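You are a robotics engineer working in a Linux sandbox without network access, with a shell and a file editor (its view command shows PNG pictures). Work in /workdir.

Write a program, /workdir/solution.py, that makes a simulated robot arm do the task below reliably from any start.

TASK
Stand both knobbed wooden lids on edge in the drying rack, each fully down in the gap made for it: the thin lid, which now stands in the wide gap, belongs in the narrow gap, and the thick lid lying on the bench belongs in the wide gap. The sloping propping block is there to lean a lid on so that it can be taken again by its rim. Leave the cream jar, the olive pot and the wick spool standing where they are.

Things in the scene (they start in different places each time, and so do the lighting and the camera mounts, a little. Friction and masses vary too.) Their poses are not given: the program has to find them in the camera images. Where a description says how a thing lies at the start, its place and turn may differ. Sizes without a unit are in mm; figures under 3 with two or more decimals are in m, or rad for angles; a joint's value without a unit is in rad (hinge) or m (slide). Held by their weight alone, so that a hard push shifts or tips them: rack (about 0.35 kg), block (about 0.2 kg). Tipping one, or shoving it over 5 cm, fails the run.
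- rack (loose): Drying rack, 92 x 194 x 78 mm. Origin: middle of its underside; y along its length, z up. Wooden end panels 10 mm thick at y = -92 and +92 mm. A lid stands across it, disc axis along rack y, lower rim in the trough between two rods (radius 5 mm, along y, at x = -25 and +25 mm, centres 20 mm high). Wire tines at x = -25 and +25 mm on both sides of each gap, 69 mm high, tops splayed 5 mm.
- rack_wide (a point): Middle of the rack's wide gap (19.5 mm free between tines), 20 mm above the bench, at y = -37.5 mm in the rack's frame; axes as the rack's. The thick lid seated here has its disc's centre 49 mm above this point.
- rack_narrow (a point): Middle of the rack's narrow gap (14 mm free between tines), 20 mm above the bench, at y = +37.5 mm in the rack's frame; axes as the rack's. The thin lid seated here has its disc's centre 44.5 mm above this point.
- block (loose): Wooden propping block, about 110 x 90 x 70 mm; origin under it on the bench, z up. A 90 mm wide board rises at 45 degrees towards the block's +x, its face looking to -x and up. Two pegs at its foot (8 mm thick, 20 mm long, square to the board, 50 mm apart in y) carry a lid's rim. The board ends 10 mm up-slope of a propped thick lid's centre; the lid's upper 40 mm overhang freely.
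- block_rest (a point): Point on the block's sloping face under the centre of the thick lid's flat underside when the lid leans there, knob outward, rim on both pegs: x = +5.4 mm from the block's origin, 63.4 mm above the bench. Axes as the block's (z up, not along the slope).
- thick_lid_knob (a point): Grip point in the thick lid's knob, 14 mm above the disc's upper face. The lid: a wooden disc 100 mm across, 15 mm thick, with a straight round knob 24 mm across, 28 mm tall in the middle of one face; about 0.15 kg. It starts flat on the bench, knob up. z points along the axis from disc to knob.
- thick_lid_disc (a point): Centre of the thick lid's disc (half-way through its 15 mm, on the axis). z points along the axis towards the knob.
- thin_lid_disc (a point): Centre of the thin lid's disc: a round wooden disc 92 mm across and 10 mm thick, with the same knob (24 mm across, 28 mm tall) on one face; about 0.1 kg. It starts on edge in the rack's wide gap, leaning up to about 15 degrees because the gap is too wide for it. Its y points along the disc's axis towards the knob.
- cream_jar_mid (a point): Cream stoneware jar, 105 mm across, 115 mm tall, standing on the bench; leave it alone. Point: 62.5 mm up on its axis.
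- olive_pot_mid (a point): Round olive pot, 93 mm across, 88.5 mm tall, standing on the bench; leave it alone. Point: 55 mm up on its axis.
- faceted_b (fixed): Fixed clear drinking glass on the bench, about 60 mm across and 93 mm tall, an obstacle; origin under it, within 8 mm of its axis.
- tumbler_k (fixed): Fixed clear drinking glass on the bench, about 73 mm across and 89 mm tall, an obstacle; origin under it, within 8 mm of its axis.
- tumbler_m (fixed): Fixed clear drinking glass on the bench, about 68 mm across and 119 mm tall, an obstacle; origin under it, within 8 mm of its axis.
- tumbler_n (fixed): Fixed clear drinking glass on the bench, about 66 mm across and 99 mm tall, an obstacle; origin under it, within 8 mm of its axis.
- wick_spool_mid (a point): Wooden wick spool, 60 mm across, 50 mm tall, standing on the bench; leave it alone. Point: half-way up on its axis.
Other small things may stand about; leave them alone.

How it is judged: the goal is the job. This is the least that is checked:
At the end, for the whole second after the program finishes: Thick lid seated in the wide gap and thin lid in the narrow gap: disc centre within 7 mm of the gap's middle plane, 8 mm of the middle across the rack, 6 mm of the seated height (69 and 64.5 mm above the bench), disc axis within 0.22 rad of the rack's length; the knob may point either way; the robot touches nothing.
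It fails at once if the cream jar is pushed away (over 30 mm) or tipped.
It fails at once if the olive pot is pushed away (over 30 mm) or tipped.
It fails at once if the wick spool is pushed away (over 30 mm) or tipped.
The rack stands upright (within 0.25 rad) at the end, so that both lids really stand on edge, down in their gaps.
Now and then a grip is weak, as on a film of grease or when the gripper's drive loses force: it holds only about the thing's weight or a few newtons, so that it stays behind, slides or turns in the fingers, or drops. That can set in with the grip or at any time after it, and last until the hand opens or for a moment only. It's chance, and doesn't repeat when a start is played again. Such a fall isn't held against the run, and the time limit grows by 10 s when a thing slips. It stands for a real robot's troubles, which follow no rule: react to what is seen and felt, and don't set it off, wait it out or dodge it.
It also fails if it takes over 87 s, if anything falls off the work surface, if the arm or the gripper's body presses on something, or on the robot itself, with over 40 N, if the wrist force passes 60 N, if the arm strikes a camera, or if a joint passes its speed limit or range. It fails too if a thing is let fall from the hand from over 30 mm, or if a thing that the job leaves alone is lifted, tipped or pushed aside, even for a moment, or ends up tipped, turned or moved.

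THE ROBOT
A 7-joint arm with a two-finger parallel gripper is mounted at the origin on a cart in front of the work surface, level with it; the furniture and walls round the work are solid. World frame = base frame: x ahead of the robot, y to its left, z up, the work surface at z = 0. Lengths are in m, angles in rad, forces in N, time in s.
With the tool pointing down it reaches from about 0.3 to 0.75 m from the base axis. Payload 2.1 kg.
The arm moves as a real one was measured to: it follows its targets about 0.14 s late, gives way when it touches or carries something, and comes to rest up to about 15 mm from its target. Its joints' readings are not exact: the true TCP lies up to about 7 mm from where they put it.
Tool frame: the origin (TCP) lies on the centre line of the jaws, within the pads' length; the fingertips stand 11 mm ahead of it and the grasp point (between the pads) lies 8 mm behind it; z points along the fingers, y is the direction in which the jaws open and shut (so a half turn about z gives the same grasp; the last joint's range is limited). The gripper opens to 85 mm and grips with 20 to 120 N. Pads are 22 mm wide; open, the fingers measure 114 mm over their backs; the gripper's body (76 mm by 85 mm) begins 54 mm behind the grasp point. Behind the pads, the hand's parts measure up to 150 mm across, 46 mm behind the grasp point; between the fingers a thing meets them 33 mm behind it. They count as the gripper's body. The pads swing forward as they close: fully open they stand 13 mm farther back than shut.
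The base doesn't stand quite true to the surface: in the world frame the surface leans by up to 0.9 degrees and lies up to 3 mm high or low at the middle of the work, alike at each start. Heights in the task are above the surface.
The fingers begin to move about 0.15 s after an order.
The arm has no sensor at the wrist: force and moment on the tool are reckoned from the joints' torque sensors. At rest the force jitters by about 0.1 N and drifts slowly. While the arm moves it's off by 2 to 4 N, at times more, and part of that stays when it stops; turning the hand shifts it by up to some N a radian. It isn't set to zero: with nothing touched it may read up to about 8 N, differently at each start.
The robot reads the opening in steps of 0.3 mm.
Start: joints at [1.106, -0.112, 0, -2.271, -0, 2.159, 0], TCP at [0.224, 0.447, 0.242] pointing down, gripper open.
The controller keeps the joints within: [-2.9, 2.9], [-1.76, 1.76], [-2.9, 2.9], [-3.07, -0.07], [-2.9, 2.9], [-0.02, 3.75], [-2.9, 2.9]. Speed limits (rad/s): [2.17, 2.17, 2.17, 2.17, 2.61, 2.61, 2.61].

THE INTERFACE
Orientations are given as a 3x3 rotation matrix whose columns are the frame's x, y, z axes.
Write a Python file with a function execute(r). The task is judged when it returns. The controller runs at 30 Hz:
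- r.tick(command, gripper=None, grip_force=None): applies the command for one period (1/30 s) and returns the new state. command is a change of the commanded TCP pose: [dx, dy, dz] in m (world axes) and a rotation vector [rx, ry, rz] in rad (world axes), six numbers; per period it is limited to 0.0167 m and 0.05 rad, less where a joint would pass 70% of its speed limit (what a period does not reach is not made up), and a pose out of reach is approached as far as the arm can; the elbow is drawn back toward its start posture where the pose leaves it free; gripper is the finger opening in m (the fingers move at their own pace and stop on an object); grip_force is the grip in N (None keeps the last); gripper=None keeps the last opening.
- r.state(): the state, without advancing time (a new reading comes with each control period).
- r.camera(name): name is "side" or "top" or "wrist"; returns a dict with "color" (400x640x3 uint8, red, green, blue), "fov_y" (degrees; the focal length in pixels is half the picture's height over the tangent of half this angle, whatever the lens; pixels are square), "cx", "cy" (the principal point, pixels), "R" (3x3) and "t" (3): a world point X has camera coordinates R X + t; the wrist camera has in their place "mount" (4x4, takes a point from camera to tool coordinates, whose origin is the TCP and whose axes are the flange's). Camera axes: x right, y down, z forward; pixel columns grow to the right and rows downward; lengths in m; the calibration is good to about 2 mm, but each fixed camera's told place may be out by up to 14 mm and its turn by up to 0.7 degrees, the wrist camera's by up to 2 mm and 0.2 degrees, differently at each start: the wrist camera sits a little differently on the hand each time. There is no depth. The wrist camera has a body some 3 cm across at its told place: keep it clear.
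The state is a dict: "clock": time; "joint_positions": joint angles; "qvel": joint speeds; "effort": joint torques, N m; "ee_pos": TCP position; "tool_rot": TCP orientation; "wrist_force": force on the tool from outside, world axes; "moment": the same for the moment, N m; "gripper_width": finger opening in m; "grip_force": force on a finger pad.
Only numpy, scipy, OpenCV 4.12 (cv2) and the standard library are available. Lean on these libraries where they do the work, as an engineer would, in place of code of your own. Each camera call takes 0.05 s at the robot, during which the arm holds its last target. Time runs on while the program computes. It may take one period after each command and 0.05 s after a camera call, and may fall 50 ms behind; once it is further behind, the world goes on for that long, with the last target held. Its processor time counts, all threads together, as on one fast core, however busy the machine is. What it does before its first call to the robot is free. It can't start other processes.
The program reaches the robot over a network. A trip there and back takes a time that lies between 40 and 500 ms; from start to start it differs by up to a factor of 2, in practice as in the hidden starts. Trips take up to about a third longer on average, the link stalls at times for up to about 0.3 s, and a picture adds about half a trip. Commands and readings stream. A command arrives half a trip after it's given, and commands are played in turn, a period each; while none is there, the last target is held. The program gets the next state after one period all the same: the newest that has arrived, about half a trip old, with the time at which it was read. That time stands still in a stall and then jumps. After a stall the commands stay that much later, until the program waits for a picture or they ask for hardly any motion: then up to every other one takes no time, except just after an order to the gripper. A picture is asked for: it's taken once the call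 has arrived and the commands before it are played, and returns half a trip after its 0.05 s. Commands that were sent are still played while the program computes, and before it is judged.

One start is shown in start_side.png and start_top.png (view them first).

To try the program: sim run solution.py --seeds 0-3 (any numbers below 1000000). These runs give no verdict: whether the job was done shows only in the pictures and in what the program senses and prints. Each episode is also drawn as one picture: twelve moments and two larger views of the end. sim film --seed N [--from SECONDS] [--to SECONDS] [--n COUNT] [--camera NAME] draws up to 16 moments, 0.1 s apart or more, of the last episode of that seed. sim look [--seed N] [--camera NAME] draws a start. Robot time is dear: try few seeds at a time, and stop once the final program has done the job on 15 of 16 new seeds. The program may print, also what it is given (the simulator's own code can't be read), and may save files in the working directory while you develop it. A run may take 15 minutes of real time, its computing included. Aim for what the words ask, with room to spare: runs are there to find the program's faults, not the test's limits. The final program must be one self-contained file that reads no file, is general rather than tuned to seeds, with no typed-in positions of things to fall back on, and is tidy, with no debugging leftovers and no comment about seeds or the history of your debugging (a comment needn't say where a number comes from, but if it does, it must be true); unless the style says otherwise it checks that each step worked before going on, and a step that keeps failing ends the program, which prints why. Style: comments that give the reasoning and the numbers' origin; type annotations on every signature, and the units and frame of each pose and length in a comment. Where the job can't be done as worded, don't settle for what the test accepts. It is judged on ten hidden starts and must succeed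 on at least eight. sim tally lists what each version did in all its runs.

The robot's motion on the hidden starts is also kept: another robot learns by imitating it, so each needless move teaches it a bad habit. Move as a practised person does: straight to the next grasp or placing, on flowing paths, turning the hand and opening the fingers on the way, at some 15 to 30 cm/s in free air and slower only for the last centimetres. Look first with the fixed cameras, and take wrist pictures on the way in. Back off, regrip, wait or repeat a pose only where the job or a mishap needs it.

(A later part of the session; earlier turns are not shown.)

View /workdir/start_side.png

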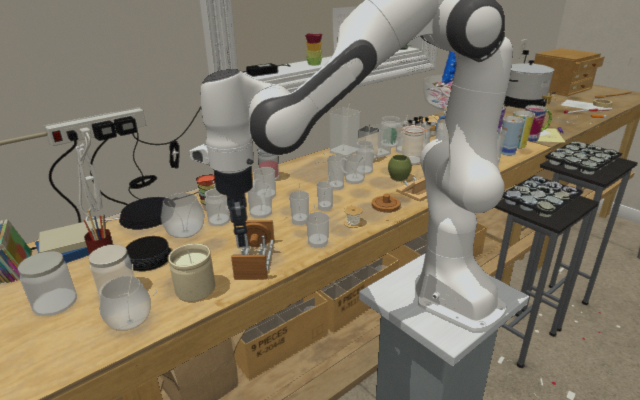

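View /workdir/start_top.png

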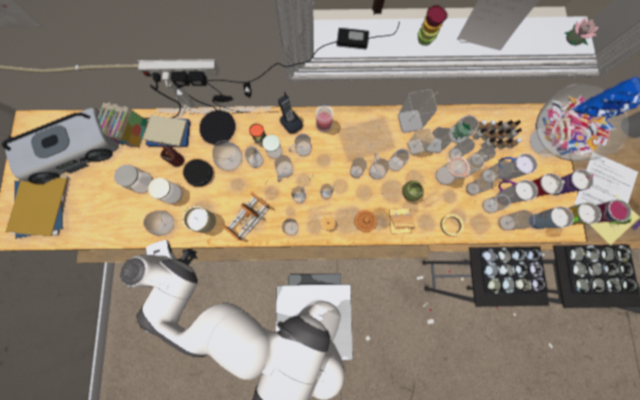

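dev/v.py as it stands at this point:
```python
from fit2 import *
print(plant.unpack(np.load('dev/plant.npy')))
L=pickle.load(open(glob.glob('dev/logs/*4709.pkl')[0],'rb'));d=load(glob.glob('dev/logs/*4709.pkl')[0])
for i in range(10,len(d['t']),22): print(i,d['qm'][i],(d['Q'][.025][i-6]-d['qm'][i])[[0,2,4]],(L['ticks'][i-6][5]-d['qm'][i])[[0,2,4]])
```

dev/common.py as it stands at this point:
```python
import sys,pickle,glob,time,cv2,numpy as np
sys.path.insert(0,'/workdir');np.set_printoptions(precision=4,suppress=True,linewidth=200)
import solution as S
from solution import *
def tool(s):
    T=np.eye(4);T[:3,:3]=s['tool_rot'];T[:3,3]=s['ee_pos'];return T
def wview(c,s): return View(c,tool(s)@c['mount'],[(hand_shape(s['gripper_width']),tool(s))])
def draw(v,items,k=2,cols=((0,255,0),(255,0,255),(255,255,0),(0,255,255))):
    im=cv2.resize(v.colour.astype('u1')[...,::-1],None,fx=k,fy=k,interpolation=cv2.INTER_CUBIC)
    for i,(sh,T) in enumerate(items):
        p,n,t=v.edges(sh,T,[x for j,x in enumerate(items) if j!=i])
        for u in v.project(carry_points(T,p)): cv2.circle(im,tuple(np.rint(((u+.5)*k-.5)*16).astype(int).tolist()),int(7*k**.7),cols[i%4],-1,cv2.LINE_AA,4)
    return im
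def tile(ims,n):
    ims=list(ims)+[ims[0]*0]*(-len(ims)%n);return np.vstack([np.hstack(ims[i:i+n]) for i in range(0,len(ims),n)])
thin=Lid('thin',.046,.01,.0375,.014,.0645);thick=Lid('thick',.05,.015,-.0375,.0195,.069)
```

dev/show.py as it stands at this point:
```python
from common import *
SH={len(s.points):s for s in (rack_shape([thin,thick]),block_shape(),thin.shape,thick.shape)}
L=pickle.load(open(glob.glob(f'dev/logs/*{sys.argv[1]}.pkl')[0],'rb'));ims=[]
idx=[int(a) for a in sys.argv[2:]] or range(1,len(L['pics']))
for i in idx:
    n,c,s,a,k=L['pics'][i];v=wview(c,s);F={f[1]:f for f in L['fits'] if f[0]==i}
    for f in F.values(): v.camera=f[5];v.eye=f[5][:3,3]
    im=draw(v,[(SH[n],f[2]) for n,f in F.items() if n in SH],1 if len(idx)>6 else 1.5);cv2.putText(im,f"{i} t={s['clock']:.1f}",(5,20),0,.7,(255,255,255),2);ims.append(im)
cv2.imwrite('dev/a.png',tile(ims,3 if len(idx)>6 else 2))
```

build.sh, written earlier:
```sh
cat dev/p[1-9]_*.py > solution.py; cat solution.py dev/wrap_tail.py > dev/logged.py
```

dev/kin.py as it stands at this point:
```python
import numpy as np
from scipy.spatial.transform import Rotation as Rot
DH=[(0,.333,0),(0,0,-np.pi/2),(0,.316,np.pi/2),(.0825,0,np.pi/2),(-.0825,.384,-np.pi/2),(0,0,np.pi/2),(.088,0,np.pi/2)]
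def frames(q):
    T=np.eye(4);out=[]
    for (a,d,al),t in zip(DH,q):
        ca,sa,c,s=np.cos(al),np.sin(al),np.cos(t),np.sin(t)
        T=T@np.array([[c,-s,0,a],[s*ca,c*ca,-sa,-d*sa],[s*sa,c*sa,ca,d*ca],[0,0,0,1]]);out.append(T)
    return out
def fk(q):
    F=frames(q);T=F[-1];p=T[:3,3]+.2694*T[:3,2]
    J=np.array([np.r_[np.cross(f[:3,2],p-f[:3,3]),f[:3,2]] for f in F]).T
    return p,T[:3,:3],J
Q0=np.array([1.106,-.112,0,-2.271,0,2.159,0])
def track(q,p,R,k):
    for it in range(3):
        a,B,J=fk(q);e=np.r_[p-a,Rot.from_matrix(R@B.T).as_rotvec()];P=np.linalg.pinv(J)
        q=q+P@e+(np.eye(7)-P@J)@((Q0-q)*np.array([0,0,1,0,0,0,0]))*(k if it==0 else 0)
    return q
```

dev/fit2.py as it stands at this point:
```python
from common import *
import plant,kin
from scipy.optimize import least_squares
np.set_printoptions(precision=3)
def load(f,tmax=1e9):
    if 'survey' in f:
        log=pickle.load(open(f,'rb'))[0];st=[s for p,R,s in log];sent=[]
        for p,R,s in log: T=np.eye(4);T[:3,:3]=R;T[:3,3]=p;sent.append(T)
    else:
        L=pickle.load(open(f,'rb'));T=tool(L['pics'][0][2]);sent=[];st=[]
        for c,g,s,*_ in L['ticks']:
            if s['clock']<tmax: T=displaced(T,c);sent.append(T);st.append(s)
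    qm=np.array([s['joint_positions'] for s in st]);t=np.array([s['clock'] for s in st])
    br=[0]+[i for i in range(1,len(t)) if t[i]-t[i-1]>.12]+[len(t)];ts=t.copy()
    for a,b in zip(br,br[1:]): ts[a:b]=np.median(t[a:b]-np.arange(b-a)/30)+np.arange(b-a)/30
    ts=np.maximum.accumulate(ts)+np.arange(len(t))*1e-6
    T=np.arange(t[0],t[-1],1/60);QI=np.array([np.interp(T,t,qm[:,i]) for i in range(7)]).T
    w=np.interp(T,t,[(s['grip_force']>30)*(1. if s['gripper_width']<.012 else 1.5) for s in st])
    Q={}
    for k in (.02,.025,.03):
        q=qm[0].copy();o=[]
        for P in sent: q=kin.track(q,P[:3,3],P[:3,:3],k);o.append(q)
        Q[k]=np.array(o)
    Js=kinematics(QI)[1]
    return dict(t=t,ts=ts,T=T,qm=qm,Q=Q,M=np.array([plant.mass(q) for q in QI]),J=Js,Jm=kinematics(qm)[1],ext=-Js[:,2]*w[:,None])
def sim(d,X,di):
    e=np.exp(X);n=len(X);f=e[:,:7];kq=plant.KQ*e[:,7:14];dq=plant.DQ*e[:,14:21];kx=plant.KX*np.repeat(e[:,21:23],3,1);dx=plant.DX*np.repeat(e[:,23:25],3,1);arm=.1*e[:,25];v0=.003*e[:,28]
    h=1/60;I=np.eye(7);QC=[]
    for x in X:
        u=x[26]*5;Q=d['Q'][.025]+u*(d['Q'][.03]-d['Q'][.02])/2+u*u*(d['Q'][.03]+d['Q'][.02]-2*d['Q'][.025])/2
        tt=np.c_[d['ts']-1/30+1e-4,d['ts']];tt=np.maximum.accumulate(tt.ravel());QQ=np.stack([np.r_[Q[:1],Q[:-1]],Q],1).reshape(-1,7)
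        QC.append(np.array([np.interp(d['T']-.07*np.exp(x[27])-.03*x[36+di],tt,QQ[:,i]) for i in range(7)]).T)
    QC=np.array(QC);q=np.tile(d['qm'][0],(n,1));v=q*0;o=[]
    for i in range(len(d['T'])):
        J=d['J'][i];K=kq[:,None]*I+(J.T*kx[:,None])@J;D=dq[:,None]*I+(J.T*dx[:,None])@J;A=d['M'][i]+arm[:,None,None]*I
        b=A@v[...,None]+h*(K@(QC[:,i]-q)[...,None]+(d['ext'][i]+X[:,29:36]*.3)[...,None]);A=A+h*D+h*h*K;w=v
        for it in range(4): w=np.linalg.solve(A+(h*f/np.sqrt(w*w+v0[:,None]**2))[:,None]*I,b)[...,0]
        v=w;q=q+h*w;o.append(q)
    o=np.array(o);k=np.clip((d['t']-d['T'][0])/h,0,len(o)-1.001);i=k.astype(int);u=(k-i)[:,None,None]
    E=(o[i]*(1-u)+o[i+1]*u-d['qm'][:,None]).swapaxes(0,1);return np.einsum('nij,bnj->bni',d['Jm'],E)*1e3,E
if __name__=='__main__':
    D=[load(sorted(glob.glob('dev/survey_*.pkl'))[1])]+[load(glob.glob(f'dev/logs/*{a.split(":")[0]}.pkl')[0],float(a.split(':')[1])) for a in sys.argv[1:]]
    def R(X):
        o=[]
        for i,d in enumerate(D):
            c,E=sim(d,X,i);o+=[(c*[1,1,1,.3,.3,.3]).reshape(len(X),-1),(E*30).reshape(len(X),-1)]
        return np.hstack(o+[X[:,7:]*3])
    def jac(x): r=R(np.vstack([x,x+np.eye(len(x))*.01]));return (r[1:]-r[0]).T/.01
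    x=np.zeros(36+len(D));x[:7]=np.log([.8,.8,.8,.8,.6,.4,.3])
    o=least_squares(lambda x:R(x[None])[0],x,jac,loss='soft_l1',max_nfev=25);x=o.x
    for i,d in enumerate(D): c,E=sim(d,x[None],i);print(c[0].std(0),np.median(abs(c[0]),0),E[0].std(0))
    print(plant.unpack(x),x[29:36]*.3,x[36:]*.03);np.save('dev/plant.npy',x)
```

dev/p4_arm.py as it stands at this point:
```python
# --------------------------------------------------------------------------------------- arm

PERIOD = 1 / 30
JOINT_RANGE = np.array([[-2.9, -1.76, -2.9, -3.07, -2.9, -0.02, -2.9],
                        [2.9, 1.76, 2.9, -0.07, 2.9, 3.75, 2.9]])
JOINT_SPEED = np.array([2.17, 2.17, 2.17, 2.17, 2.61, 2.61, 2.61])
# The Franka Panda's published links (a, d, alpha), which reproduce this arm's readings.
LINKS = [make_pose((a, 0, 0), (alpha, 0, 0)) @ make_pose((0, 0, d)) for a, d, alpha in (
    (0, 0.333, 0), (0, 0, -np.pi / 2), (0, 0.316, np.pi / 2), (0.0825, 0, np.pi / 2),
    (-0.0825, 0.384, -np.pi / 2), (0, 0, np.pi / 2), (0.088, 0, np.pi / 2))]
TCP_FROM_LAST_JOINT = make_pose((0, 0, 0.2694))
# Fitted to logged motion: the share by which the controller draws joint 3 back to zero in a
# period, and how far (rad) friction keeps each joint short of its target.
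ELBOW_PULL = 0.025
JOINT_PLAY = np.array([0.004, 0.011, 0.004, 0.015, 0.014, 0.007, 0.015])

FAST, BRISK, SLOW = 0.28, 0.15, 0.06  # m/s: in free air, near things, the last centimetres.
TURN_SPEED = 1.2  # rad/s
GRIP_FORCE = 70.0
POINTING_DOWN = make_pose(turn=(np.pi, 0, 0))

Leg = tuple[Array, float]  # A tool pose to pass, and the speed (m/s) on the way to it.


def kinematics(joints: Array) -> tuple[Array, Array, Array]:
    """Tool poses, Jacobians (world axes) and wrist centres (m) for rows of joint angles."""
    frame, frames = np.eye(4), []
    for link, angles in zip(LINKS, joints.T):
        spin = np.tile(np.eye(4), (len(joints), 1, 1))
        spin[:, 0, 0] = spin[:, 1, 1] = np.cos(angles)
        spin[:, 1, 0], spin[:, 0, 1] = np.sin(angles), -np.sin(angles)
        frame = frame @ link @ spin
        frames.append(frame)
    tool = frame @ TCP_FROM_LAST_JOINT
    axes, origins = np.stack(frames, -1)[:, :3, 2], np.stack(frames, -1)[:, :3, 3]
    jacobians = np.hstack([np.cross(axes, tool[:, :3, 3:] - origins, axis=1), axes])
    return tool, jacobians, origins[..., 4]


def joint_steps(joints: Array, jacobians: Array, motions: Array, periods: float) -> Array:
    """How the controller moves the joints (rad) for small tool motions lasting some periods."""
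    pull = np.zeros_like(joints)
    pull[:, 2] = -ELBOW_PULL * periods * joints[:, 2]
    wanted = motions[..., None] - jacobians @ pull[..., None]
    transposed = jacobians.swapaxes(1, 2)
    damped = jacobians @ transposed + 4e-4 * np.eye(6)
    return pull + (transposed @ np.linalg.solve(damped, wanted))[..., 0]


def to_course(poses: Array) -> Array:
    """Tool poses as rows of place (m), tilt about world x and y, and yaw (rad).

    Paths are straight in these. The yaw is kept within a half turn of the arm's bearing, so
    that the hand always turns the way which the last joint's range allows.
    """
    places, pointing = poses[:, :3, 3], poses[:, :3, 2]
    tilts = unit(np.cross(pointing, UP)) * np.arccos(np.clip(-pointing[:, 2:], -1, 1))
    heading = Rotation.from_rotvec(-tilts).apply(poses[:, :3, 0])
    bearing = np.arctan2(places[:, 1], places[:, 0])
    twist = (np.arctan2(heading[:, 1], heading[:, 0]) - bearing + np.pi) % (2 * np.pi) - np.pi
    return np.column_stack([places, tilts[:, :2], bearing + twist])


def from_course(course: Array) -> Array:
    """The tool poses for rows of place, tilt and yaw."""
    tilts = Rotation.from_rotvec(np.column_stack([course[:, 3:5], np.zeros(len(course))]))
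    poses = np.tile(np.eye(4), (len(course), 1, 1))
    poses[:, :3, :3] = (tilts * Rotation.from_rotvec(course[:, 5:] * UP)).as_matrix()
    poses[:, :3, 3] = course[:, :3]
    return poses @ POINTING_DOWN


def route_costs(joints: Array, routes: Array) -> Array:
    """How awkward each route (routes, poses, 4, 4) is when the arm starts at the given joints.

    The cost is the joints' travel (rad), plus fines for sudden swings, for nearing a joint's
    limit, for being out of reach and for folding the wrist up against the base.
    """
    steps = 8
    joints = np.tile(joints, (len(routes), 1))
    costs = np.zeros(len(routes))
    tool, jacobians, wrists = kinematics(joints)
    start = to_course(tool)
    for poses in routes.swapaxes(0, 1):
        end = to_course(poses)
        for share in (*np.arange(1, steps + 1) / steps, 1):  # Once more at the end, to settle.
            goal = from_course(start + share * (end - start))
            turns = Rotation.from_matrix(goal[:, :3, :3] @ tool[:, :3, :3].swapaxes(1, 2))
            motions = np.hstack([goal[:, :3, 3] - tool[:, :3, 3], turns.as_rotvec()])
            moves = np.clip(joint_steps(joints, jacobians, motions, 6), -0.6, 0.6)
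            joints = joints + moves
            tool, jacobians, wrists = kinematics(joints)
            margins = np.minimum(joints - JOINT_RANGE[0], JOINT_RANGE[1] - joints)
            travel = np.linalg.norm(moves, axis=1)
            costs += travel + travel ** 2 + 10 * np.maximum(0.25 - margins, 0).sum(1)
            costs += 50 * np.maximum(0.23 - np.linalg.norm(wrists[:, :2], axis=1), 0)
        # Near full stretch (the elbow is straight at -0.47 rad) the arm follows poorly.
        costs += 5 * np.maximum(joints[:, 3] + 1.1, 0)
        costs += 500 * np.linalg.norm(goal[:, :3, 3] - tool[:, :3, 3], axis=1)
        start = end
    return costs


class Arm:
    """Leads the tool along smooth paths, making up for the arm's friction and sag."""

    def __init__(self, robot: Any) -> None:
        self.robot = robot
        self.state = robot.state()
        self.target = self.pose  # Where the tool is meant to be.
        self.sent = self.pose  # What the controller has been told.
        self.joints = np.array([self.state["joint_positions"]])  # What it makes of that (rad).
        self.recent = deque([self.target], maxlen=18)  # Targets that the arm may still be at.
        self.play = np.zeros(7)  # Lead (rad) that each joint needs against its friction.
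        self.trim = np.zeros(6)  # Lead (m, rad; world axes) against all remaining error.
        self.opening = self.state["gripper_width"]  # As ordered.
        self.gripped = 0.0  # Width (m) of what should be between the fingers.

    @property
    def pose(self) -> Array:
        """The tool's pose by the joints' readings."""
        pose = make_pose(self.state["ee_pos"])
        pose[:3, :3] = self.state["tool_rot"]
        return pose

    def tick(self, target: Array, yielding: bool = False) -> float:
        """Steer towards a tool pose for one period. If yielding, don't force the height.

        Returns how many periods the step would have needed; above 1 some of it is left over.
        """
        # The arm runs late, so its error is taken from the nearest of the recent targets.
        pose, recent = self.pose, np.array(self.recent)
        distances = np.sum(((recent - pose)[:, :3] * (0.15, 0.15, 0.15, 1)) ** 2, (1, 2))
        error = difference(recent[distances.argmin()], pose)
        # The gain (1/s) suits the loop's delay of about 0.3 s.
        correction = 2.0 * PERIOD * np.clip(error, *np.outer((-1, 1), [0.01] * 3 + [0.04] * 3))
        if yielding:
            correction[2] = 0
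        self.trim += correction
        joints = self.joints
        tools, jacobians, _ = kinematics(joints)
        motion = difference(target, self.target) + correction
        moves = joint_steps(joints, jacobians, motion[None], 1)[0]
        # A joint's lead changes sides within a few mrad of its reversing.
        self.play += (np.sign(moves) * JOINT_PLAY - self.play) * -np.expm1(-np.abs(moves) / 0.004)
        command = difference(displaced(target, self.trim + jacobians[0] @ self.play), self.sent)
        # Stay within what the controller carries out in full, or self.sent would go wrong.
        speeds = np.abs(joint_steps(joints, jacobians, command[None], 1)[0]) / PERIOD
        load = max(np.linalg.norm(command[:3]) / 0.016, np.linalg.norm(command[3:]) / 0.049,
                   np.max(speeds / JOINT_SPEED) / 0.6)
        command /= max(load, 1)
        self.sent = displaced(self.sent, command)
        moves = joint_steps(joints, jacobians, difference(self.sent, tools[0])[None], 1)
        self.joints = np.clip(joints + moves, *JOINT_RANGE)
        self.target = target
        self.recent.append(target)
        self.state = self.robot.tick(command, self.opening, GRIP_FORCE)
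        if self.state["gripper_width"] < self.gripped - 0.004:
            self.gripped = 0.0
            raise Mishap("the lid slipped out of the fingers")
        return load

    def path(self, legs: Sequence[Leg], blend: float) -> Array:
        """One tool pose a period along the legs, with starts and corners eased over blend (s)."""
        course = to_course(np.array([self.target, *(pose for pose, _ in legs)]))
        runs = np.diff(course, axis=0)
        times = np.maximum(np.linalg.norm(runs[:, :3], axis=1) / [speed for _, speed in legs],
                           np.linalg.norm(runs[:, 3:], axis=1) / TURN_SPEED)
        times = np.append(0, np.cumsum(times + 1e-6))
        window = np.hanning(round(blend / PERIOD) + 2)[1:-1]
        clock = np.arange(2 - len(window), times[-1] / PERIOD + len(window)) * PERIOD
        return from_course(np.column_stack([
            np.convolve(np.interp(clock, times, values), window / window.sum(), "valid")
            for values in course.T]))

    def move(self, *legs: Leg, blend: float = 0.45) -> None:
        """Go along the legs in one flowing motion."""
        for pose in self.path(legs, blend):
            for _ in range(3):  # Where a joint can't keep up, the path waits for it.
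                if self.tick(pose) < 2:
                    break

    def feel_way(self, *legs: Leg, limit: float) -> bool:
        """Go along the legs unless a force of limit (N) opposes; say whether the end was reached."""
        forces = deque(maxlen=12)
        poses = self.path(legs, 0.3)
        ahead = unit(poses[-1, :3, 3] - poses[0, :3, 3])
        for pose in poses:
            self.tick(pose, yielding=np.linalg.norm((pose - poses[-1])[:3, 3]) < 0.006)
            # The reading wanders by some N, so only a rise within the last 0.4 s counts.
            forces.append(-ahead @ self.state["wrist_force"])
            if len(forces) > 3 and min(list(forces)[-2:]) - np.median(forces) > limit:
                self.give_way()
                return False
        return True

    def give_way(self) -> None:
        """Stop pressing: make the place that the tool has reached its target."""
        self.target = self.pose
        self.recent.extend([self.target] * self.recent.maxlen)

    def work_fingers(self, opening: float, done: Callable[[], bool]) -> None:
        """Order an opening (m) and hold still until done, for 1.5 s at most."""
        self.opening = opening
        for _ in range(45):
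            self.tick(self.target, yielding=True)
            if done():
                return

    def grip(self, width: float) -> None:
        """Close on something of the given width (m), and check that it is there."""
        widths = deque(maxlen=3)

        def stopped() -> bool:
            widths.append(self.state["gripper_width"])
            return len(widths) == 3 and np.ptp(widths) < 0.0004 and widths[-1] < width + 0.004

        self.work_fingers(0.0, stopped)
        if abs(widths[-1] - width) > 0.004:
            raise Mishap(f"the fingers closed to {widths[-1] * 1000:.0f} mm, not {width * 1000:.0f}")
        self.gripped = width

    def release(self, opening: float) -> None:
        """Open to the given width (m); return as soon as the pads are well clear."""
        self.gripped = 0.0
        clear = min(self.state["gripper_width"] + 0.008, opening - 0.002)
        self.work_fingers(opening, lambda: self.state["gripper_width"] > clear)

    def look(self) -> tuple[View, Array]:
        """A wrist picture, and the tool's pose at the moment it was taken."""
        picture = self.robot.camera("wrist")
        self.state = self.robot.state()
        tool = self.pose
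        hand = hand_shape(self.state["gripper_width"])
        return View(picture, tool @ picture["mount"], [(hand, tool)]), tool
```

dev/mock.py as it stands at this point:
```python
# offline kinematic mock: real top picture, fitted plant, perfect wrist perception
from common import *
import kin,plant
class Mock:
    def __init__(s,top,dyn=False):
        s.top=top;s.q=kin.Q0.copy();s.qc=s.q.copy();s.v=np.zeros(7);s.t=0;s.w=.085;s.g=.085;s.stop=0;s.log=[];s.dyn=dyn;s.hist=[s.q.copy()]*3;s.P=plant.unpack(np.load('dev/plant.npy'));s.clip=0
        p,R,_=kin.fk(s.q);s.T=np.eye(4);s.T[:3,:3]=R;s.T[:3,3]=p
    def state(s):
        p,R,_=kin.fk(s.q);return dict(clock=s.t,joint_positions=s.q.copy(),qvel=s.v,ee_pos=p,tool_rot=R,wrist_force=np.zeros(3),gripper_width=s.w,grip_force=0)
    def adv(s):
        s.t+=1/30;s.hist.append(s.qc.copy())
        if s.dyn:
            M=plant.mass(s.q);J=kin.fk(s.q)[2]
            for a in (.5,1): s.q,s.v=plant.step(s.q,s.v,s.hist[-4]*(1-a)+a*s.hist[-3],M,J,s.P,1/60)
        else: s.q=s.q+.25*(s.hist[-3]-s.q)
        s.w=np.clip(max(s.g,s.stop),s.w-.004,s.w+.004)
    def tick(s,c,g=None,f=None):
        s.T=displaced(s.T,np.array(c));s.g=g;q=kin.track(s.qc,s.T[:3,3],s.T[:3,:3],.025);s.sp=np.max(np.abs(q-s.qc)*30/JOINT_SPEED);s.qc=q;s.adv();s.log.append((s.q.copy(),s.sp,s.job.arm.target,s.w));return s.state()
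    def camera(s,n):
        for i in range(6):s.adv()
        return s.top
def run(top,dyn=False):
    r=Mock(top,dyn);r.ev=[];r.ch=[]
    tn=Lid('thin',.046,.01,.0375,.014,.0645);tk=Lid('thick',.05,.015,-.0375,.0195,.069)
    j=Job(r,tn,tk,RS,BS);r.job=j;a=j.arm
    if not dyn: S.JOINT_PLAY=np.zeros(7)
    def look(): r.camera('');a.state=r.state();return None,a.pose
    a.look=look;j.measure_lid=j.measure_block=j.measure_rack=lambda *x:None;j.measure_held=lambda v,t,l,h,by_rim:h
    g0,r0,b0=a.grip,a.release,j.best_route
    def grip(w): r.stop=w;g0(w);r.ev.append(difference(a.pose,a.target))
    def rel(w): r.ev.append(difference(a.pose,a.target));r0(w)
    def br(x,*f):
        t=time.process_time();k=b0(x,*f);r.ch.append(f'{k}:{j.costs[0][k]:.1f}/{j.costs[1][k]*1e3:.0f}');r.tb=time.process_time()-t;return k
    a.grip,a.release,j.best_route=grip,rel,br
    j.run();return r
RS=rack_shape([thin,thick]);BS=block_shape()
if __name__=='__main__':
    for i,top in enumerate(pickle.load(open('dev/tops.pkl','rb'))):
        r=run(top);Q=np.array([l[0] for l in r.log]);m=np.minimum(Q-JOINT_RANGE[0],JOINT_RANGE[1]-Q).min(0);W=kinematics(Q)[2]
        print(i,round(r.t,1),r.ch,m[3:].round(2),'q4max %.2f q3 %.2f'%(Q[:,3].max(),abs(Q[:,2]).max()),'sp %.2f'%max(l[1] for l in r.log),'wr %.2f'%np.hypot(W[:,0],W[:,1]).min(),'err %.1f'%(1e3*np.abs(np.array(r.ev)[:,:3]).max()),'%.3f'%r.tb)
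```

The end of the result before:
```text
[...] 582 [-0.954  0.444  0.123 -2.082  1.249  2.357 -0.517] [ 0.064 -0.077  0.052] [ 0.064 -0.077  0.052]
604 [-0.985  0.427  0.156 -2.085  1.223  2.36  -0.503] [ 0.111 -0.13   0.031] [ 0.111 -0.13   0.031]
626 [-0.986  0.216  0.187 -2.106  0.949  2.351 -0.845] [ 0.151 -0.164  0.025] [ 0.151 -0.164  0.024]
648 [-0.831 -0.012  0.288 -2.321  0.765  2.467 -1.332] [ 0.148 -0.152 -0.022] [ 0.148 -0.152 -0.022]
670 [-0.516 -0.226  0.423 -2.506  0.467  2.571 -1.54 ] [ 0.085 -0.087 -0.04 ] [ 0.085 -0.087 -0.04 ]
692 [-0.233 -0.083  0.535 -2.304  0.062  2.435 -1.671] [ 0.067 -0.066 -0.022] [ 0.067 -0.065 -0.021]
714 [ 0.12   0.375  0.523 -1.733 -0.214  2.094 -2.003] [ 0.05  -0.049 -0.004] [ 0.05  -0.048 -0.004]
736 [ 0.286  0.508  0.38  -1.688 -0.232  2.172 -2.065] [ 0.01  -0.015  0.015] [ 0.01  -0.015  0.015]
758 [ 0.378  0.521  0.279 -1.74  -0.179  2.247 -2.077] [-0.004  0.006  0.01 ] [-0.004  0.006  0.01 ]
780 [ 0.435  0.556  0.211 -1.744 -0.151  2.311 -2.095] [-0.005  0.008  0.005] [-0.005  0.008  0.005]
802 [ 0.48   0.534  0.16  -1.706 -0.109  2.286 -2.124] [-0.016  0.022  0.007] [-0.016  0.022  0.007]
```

```bash
cd /workdir; cat > dev/v.py <<'EOF'
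from fit2 import *
A=[];b=[]
for f in glob.glob('dev/logs/*.pkl'):
    L=pickle.load(open(f,'rb'));Q=np.array([t[2]['joint_positions'] for t in L['ticks']]);t=np.array([t[2]['clock'] for t in L['ticks']])
    n=np.linalg.svd(kinematics((Q[1:]+Q[:-1])/2)[1])[2][:,-1]
    for i in range(1,len(n)): n[i]*=np.sign(n[i]@n[i-1])
    y=(n*np.diff(Q,axis=0)).sum(1);X=n*(kin.Q0-Q[1:])
    for i in range(0,len(y)-30,10): A.append(X[i:i+30].sum(0));b.append(y[i:i+30].sum())
A=np.array(A);b=np.array(b)
np.set_printoptions(precision=4)
for c in ([2],[2,4],[0,2,4],[0,2,4,6],range(7)):
    c=list(c);w=np.linalg.lstsq(A[:,c],b,rcond=None)[0];print(c,w,(A[:,c]@w-b).std(),b.std())
EOF
python3 dev/v.py
```

```text
[2] [0.012] 0.21152320181958514 0.21569809447118596
[2, 4] [0.0208 0.0268] 0.18236071090899192 0.21569809447118596
[0, 2, 4] [-0.0008  0.0207  0.0269] 0.18375739321389134 0.21569809447118596
[0, 2, 4, 6] [-0.0017  0.0241  0.0265  0.0068] 0.17754963912952212 0.21569809447118596
[0, 1, 2, 3, 4, 5, 6] [-0.0001 -0.0315  0.023  -0.8629  0.0649  0.188  -0.0021] 0.14627203856168297 0.21569809447118596
```

```bash
cd /workdir; cat > dev/v.py <<'EOF'
from fit2 import *
np.set_printoptions(precision=4)
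D=[]
for f in glob.glob('dev/logs/*.pkl'):
    L=pickle.load(open(f,'rb'));T=tool(L['pics'][0][2]);sent=[]
    for c,*_ in L['ticks'][:860]: T=displaced(T,c);sent.append(T)
    D.append((sent,np.array([t[2]['joint_positions'] for t in L['ticks'][:860]])))
def res(w,full=False):
    o=[]
    for sent,qm in D:
        q=qm[:1].copy();Q=[]
        for T in sent:
            for it in (1,0):
                P,J,_=kinematics(q);Pi=np.linalg.pinv(J[0]);q=q+Pi@difference(T,P[0])+(np.eye(7)-Pi@J[0])@((kin.Q0-q[0])*w)*it
            Q.append(q[0])
        o.append((np.array(Q)[:-6]-qm[6:])[:,[0,2,4]])
    return np.vstack(o).ravel()
for c in ([2,4],[0,1,2,3,4,5,6]):
    E=np.eye(7)[c];o=least_squares(lambda x:res(x@E),np.array([0,0,.025,0,.02,0,0])[c],max_nfev=6,x_scale=.01);print(c,o.x,o.fun.reshape(-1,3).std(0))
EOF
time OMP_NUM_THREADS=1 python3 dev/v.py
```

```text
[2, 4] [0.0226 0.0167] [0.0228 0.0196 0.0591]
[0, 1, 2, 3, 4, 5, 6] [ 0.0001 -0.0062  0.0229 -0.0293  0.0221  0.027  -0.0001] [0.0194 0.0121 0.0592]

real	0m44.778s
user	0m44.649s
sys	0m0.080s
```

```bash
cd /workdir; sed -i 's/np.array(\[0,0,1,0,0,0,0\])/np.array([0,0,1,0,.9,0,0])/' dev/kin.py; time OMP_NUM_THREADS=1 python3 dev/fit2.py 4709:99 7404:23
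```

```text
[0.785 1.    0.578 1.181 1.085 1.716] [0.574 0.59  0.273 1.107 1.204 1.456] [0.003 0.001 0.003 0.002 0.002 0.001 0.002]
[1.652 1.606 2.932 5.652 6.429 7.566] [1.117 0.82  0.807 1.715 3.336 1.631] [0.012 0.007 0.011 0.008 0.008 0.009 0.006]
[ 1.607  2.441  2.866  7.342  5.039 13.358] [1.3   1.146 1.332 1.96  2.016 2.563] [0.006 0.007 0.007 0.006 0.011 0.007 0.009]
{'f': array([1.693, 1.603, 1.105, 1.019, 4.336, 1.016, 0.673]), 'kq': array([ 93.025,  55.728,  93.136,  17.885, 214.26 ,  62.949,  19.986]), 'dq': array([12.188, 10.128,  7.495,  4.844, 25.903,  5.573,  1.797]), 'kx': array([313.739, 313.739, 313.739,  21.153,  21.153,  21.153]), 'dx': array([22.005, 22.005, 22.005,  3.033,  3.033,  3.033]), 'arm': np.float64(0.12688222251551518), 'k': np.float64(0.024045323075340543), 'delay': np.float64(0.1109803381528367), 'v0': np.float64(0.0002884602822197873)} [ 0.781  1.338 -0.623 -0.415 -0.074  0.272 -0.095] [-0.006 -0.028  0.018]

real	0m27.631s
user	0m27.392s
sys	0m0.153s
```

```bash
cd /workdir; python3 - <<'EOF'
s=open('dev/fit2.py').read()
s=s.replace("return np.einsum('nij,bnj->bni',d['Jm'],E)*1e3,E","""V=d['qv'];W=d['Jm']*np.array([1,1,1,.3,.3,.3])[:,None];u=np.einsum('nij,nj->ni',W,V);e=np.einsum('nij,bnj->bni',W,E)
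    E=E-V*((e*u).sum(-1)/((u*u).sum(-1)+.04**2))[...,None]
    return np.einsum('nij,bnj->bni',d['Jm'],E)*1e3,E""").replace("return dict(t=t,","return dict(qv=np.array([s['qvel'] for s in st]),t=t,").replace("X[:,7:]*3]","X[:,7:]*2]").replace("max_nfev=25","max_nfev=40")
s+='''
    for d,i in ((D[1],1),):
        c,E=sim(d,x[None],i)
        for k in range(0,len(d['t']),25):print(k,c[0,k].round(1),round(np.linalg.norm(d['Jm'][k][:3]@d['qv'][k]),2))
'''
open('dev/fit2.py','w').write(s)
EOF
time OMP_NUM_THREADS=1 python3 dev/fit2.py 4709:99 7404:23
```

```text
[0.62  0.647 0.649 0.951 0.878 1.128] [0.506 0.407 0.461 0.876 1.065 0.805] [0.002 0.001 0.001 0.002 0.002 0.002 0.002]
[1.375 1.209 1.726 2.5   3.795 2.061] [0.834 0.672 0.686 1.263 2.469 1.217] [0.011 0.003 0.01  0.004 0.005 0.005 0.005]
[1.382 1.174 2.064 1.709 2.803 1.788] [0.919 0.698 0.677 1.531 2.007 1.433] [0.005 0.004 0.007 0.004 0.003 0.005 0.003]
{'f': array([2.555, 1.519, 1.064, 0.967, 2.932, 1.15 , 0.605]), 'kq': array([134.886,  50.32 ,  96.595,  13.397, 127.922,  68.984,  17.18 ]), 'dq': array([11.752,  8.463,  8.655,  3.305, 11.189,  5.681,  1.605]), 'kx': array([331.54 , 331.54 , 331.54 ,  20.869,  20.869,  20.869]), 'dx': array([24.223, 24.223, 24.223,  2.566,  2.566,  2.566]), 'arm': np.float64(0.0983778234089738), 'k': np.float64(0.02396910331209929), 'delay': np.float64(0.12380250273407577), 'v0': np.float64(0.0002872224454454336)} [ 0.952  1.248 -0.642 -0.44   0.034  0.348 -0.071] [-0.012 -0.012  0.011]
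0 [ 0. -0. -0. -0.  0. -0.] 0.0
25 [ 0.2  0.4  0.4 -0.2 -0.6  0.6] 0.27
50 [-2.5  0.4  0.3 -1.4 -2.1  2.2] 0.02
75 [-2.2  3.   0.8  0.7 -1.7  3.6] 0.08
100 [-0.8  0.2 -1.2 -1.2  0.7 -2. ] 0.0
125 [-0.4 -0.1 -0.3  0.2 -2.1  0.1] 0.11
150 [ 0.6  0.6  0.8  0.3 -0.5 -2.4] 0.0
175 [-0.   0.5  0.6  1.8 -0.3 -1.4] 0.05
200 [-1.5 -0.5  0.2  0.1  1.6  0.1] 0.0
225 [ 0.8 -0.3 -0.8  1.6 -4.2  0.5] 0.03
250 [-2.1  0.2 -0.7  0.4  1.8 -0.2] 0.29
275 [ 1.   0.2  0.5  0.9 -2.3 -1.4] 0.27
300 [ 1.2 -1.6 -0.5 -2.8 -5.1  2.4] 0.13
325 [-0.5 -0.7  0.1 -0.2 -4.8  0.3] 0.09
350 [-4.1  0.5 -2.8  2.3  6.1 -0.9] 0.0
375 [ -0.5  -2.2   2.4   1.  -10.4  -7.3] 0.3
400 [-2.6 -0.9  1.7  3.   4.9  0.4] 0.04
425 [-2.6 -0.5  1.3  1.8  4.4 -2.6] 0.25
450 [-1.1 -0.8  0.  -1.9  2.5 -2.2] 0.04
475 [-4.   1.4 -9.5  3.3  8.9 -2.2] 0.01
500 [ 1.   1.2  0.1 -3.6 -2.4  2.1] 0.07
525 [ 1.7  1.9  0.1  2.7 -1.3  0.2] 0.08
550 [ 0.9 -1.3  1.3 -3.5 -1.7 -1.9] 0.04
575 [ 1.6 -1.2  2.4 -0.4 -5.6  0.7] 0.02
600 [ 1.9  0.3 -0.1  9.  -9.3 -0.4] 0.03
625 [ 0.2 -1.4  1.4  3.8 -8.5 -0.6] 0.15
650 [-2.6 -0.4 -0.6  3.8 -2.   3.6] 0.29
675 [ 1.   0.5  0.8  4.9 -3.4  0.6] 0.27
700 [-0.1  2.5 -0.8  6.3 -3.4 -5.1] 0.28
725 [ 0.1 -0.9  0.3 -1.7 -4.   1.6] 0.14
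750 [-0.5  1.5  0.9 -0.  -4.6  5. ] 0.08
775 [ 1.   1.7 -2.9  2.5 -5.8  1.7] 0.01
800 [-2.4  0.1  1.5 -3.2  2.8  1.1] 0.1

real	0m31.591s
user	0m31.363s
sys	0m0.164s
```

```bash
cd /workdir; cat > dev/v.py <<'EOF'
from common import *
from scipy.interpolate import CubicHermiteSpline
np.set_printoptions(precision=1)
RS,BS=rack_shape([thin,thick]),block_shape()
ref={'4709':{len(RS.points):(540.9,344.2,-1),len(BS.points):(527.5,-355,0),len(thick.shape.points):(542.3,-188.8,7.3)},'7404':{len(RS.points):(482.9,-368.6,1),len(BS.points):(555.5,217.5,0),len(thick.shape.points):(508.6,-160.1,7)}}
for k in ref:
    L=pickle.load(open(glob.glob(f'dev/logs/*{k}.pkl')[0],'rb'));F={(f[0],f[1]):f for f in L['fits']}
    for (i,n),f in F.items():
        if n not in ref[k] or i>6: continue
        _,c,s,a,kk=L['pics'][i];H=CubicHermiteSpline([a['clock'],s['clock']],[a['joint_positions'],s['joint_positions']],[a['qvel'],s['qvel']])
        r=np.array(ref[k][n])
        if n==len(thick.shape.points) and i>4:
            if i==5: continue
            B=F[(5,len(BS.points))];r=(B[2]@thick.on_block())[:3,3]*1e3
        rel=np.linalg.inv(tool(s))@f[2]
        print(k,i,n,'%.2f'%(s['clock']-a['clock']),*[(kinematics(H(s['clock']-d)[None])[0][0]@rel)[:3,3]*1e3-r for d in (0,.04,.08,.12,.16)])
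EOF
python3 dev/v.py
```

```text
4709 1 2656 0.15 [ 0.   0.1 -1.8] [-1.8 -0.6 -1.2] [-4.5 -0.6 -0.1] [-8.3 -0.3  1.4] [-12.9   0.2   3. ]
4709 2 2656 0.15 [-2.6  6.   2. ] [-1.1  5.8  1.4] [0.7 5.9 0.7] [2.6 6.6 0.2] [ 4.8  8.1 -0.1]
4709 3 2656 0.15 [-2.6  3.8 -1.4] [-1.   4.9 -0.2] [0.7 6.  0.2] [ 2.4  7.1 -0.4] [ 4.   8.1 -2.3]
4709 4 460 0.12 [-0.4 -2.6 -1.7] [-0.8 -2.1 -0.4] [-1.1 -0.3  0.9] [-1.6  3.   1.9] [-2.1  7.9  2.5]
4709 5 512 0.14 [ 0.3  1.3 -2.3] [-0.7  2.  -1. ] [-1.8  2.7  0.7] [-2.9  3.4  2.6] [-4.   4.   4.8]
4709 6 460 0.19 [ 5.7 -2.3  7.6] [ 4.3 -0.7  5.6] [3.2 1.4 3.3] [2.5 4.1 0.9] [ 2.3  7.3 -1.5]
7404 1 2656 0.21 [ 0.8 -0.4 -1.1] [ 0.   0.4 -0.4] [-0.9  2.1  0.3] [-2.   4.8  1.2] [-3.1  8.4  2. ]
7404 2 2656 0.17 [ 2.8  1.  -0.4] [1.2 1.1 0.2] [-0.5  1.7  1.1] [-2.1  3.1  2.2] [-3.6  5.2  3.4]
7404 3 2656 0.22 [-1.5  4.2  0.7] [0.5 2.9 1.1] [2.5 1.4 0.6] [ 4.5  0.  -0.6] [ 6.4 -1.3 -2.8]
7404 4 460 0.18 [-5.7 -0.3 -2.1] [-5.   0.9 -1.2] [-4.1  1.1 -0.4] [-2.9  0.3  0.4] [-1.2 -1.9  1. ]
7404 5 512 0.22 [-1.4  2.2 -0.6] [-0.8  2.1 -0.4] [-0.3  1.7 -0.4] [ 0.3  0.9 -0.8] [ 1.1 -0.8 -1.6]
7404 6 460 0.31 [9.5 1.2 6.3] [7.8 1.  4.9] [6.  0.5 3.1] [ 4.2 -0.3  1.3] [ 2.6 -1.4 -0.5]
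```

```bash
cd /workdir; python3 - <<'EOF'
def sub(s,a,b):
    assert s.count(a)==1,(a,s.count(a)); return s.replace(a,b)
s=open('dev/p4_arm.py').read()
a=s.index("# Fitted to logged motion");b=s.index("FAST, BRISK")
s=s[:a]+'''# The rest is fitted to logged motion, which it predicts to about 1 mm. In each period the
# controller draws joints 3 and 5 back to zero by a share, as far as the pose leaves them free.
ELBOW_PULL = np.array([0, 0, 0.024, 0, 0.022, 0, 0])
# It drives the arm by springs and dampers in the joints and at the tool, against dry friction
# and a steady error in the weight that it allows for (both N m).
JOINT_SPRINGS = np.diag([135, 50, 97, 13.4, 128, 69, 17])
JOINT_DAMPERS = np.diag([11.8, 8.5, 8.7, 3.3, 11.2, 5.7, 1.6])
TOOL_SPRINGS, TOOL_DAMPERS = np.repeat([330, 21], 3), np.repeat([24, 2.6], 3)
FRICTION = np.array([2.55, 1.5, 1.05, 0.97, 2.9, 1.15, 0.6])
SAG = np.array([0.95, 1.25, -0.64, -0.44, 0.03, 0.35, -0.07])
TUNE=dict(d=.0015,g=2.,lead=.8,ff=1.)

'''+s[b:]
s=sub(s,'''    pull = np.zeros_like(joints)
    pull[:, 2] = -ELBOW_PULL * periods * joints[:, 2]
''','''    pull = -ELBOW_PULL * periods * joints
''')
s=sub(s,"TURN_SPEED = 1.2","TURN_SPEED = 1.1")
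s=sub(s,"maxlen=18)","maxlen=9)")
s=sub(s,'''        self.play = np.zeros(7)  # Lead (rad) that each joint needs against its friction.
        self.trim = np.zeros(6)  # Lead (m, rad; world axes) against all remaining error.
''','''        self.drag = SAG.copy()  # Friction (N m) as it last acted in each joint.
        self.trim = np.zeros(6)  # Lead (m, rad; world axes) against all remaining error.
''')
a=s.index("        # The arm runs late");b=s.index("        # Stay within")
s=s[:a]+'''        correction = self.correction()
        if yielding:
            correction[2] = 0
        self.trim += correction
        joints = self.joints
        tools, jacobians, _ = kinematics(joints)
        lead = self.lead(jacobians, difference(target, self.target) + correction)
        command = difference(displaced(target, self.trim + lead), self.sent)
'''+s[b:]
s=sub(s,'''    def tick(self''','''    def correction(self) -> Array:
        """This period's addition (m, rad; world axes) to the trim."""
        # The arm runs late, so its error is taken from the nearest of the recent targets.
        pose, recent = self.pose, np.array(self.recent)
        distances = np.sum(((recent - pose)[:, :3] * (0.15, 0.15, 0.15, 1)) ** 2, (1, 2))
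        error = difference(recent[distances.argmin()], pose)
        # Larger errors are passing ones. The gain (1/s) suits the loop's delay of some 0.3 s.
        most = np.repeat([0.004, 0.02], 3)
        return TUNE['g'] * PERIOD * np.clip(error, -most, most)

    def lead(self, jacobians: Array, motion: Array) -> Array:
        """How far ahead (m, rad; world axes) to aim for the tool to make a period's motion."""
        moves, jacobian = joint_steps(self.joints, jacobians, motion[None], 1)[0], jacobians[0]
        # A joint's friction changes sides within a few mrad of its reversing.
        self.drag += (np.sign(moves) * FRICTION - self.drag) * -np.expm1(-np.abs(moves) / TUNE['d'])
        springs = JOINT_SPRINGS + jacobian.T * TOOL_SPRINGS @ jacobian
        dampers = JOINT_DAMPERS + jacobian.T * TOOL_DAMPERS @ jacobian
        # A little of the damping is left uncancelled, to keep the motion soft.
        torques = TUNE['ff']*(self.drag - SAG) + TUNE['lead'] * dampers @ moves / PERIOD
        return jacobian @ np.linalg.solve(springs, torques)

    def tick(self''')
s=sub(s,'''    def work_fingers(self, opening: float, done: Callable[[], bool]) -> None:''','''    def work_fingers(self, opening: float, done: Callable[[], bool]) -> None:''')
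s=sub(s,"self.tick(self.target, yielding=True)","self.tick(self.target, yielding=opening > 0)")
s=sub(s,'''        tool = self.pose
        hand =''','''        # The picture is taken at the start of the call's 0.05 s, the state at about their end.
        joints = self.state["joint_positions"] - 0.05 * np.array(self.state["qvel"])
        tool = kinematics(joints[None])[0][0]
        hand =''')
open('dev/p4_arm.py','w').write(s)
s=open('dev/mock.py').read()
s=s.replace("plant.step(s.q,s.v,s.hist[-4]*(1-a)+a*s.hist[-3],M,J,s.P,1/60)","plant.step(s.q,s.v,s.hist[-4]*(1-a)+a*s.hist[-3],M,J,s.P,1/60,s.bias-J[2]*1.3*(s.job.arm.gripped>0 if hasattr(s,'job') else 0))").replace("s.clip=0","s.bias=np.load('dev/plant.npy')[29:36]*.3;s.P['f']=s.P['f']*np.exp(np.random.default_rng(int(top['t'][1]*1e4)).normal(0,.15,7))")
s=s.replace("if not dyn: S.JOINT_PLAY=np.zeros(7)","r.lv=[];r.ins=[]").replace("a.state=r.state();return None","a.state=r.state();r.lv.append(np.linalg.norm(kinematics(r.q[None])[1][0,:3]@r.v));return None").replace("s.job.arm.target,s.w)","s.job.arm.target,s.w,s.v.copy())").replace("for i in range(6):s.adv()","for i in range(5):s.adv()").replace("r=run(top);","r=run(top,True);")
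s=s.replace("a.grip,a.release,j.best_route=grip,rel,br","""a.grip,a.release,j.best_route=grip,rel,br
    f0=a.feel_way
    def fw(*legs,limit):
        k=len(r.log);o=f0(*legs,limit=limit)
        if limit==6:
            T=legs[-1][0];P=kinematics(np.array([l[0] for l in r.log[k:]]))[0];d=(P-T)[:,:3,3]@T[:3,:3];m=d[:,2]>-.04;r.ins.append(np.abs(d[m,:2]).max(0))
        return o
    a.feel_way=fw""")
open('dev/mock.py','w').write(s)
EOF
sh dev/build.sh; cat > dev/tune.py <<'EOF'
from mock import *
from multiprocessing import Pool
T=pickle.load(open('dev/tops.pkl','rb'))[:8]
def f(k):
    S.TUNE.update(dict(d=.0015,g=2.,lead=.8,ff=1.),**k);R=[run(t,True) for t in T];ev=np.vstack([r.ev for r in R])*1e3;ins=np.vstack([r.ins for r in R])*1e3
    acc=np.mean([np.sqrt(np.mean(np.diff([l[4] for l in r.log],2,axis=0)**2)) for r in R])
    return f"{k} t {np.mean([r.t for r in R]):.1f} ev {np.sqrt((ev**2).mean(0)).round(1)} max {abs(ev[:,:3]).max():.1f} ins {ins.mean(0).round(1)} {ins.max(0).round(1)} lookv {np.mean([r.lv for r in R])*1e3:.0f} jerk {acc:.4f} sp {max(max(abs(l[4]/JOINT_SPEED)) for r in R for l in r.log):.2f}"
for o in Pool(4).map(f,[{},dict(ff=0,lead=0),dict(lead=0),dict(lead=.6),dict(lead=1),dict(d=.0007),dict(d=.003),dict(g=1.2),dict(g=3),dict(ff=.8),dict(ff=.8,g=3),dict(ff=.8,d=.0007)]):print(o)
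EOF
time OMP_NUM_THREADS=1 python3 dev/tune.py
```

```text
{} t 29.5 ev [1.  1.  2.4 1.9 2.7 1.9] max 4.4 ins [0.8 1.2] [1.6 2.6] lookv 22 jerk 0.0255 sp 0.60
{'ff': 0, 'lead': 0} t 28.6 ev [3.2 1.5 4.5 4.6 3.9 4.3] max 9.6 ins [2.7 2.5] [4.9 5.6] lookv 15 jerk 0.0173 sp 0.62
{'lead': 0} t 28.7 ev [1.3 1.1 1.3 2.1 2.5 1.9] max 3.5 ins [0.7 1. ] [1.5 2.3] lookv 15 jerk 0.0183 sp 0.61
{'lead': 0.6} t 29.1 ev [1.  1.  2.1 1.9 2.8 1.9] max 3.8 ins [0.7 1.1] [1.4 2.4] lookv 18 jerk 0.0186 sp 0.59
{'lead': 1} t 29.8 ev [1.  1.  2.9 1.9 3.1 2.3] max 5.4 ins [1.  1.6] [1.8 3. ] lookv 29 jerk 0.0298 sp 0.60
{'d': 0.0007} t 29.4 ev [0.8 0.8 2.6 1.7 2.6 2.1] max 4.9 ins [0.7 1.2] [1.5 2.7] lookv 27 jerk 0.0226 sp 0.60
{'d': 0.003} t 29.5 ev [1.2 1.2 2.2 2.1 2.8 2.1] max 4.3 ins [0.8 1.4] [1.6 2.9] lookv 19 jerk 0.0249 sp 0.60
{'g': 1.2} t 29.1 ev [1.1 1.1 2.5 2.  2.4 2.1] max 4.8 ins [0.8 1.2] [1.8 2.3] lookv 17 jerk 0.0175 sp 0.60
{'g': 3} t 29.5 ev [1.  0.8 2.5 1.6 2.9 2.1] max 5.2 ins [0.9 1.2] [2.2 3.2] lookv 30 jerk 0.0255 sp 0.60
{'ff': 0.8} t 29.3 ev [0.9 1.1 1.7 2.  2.7 1.7] max 3.4 ins [0.6 1. ] [1.3 2.2] lookv 19 jerk 0.0210 sp 0.60
{'ff': 0.8, 'g': 3} t 29.3 ev [1.1 1.  1.8 2.  3.1 1.8] max 3.2 ins [0.8 0.9] [1.6 1.9] lookv 25 jerk 0.0215 sp 0.60
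{'ff': 0.8, 'd': 0.0007} t 29.3 ev [0.8 1.  1.7 2.  2.7 1.7] max 3.3 ins [0.6 0.9] [1.3 2. ] lookv 22 jerk 0.0215 sp 0.60

real	1m15.108s
user	4m48.507s
sys	0m1.173s
```

```bash
cd /workdir; sim film --seed 0 --from 22.7 --to 24.2 --n 16 --camera wrist; python3 dev/show.py 4709 2 5 6 7
```

View /workdir/dev/a.png

```text
picture: /workdir/pics/part_1_0.png
```

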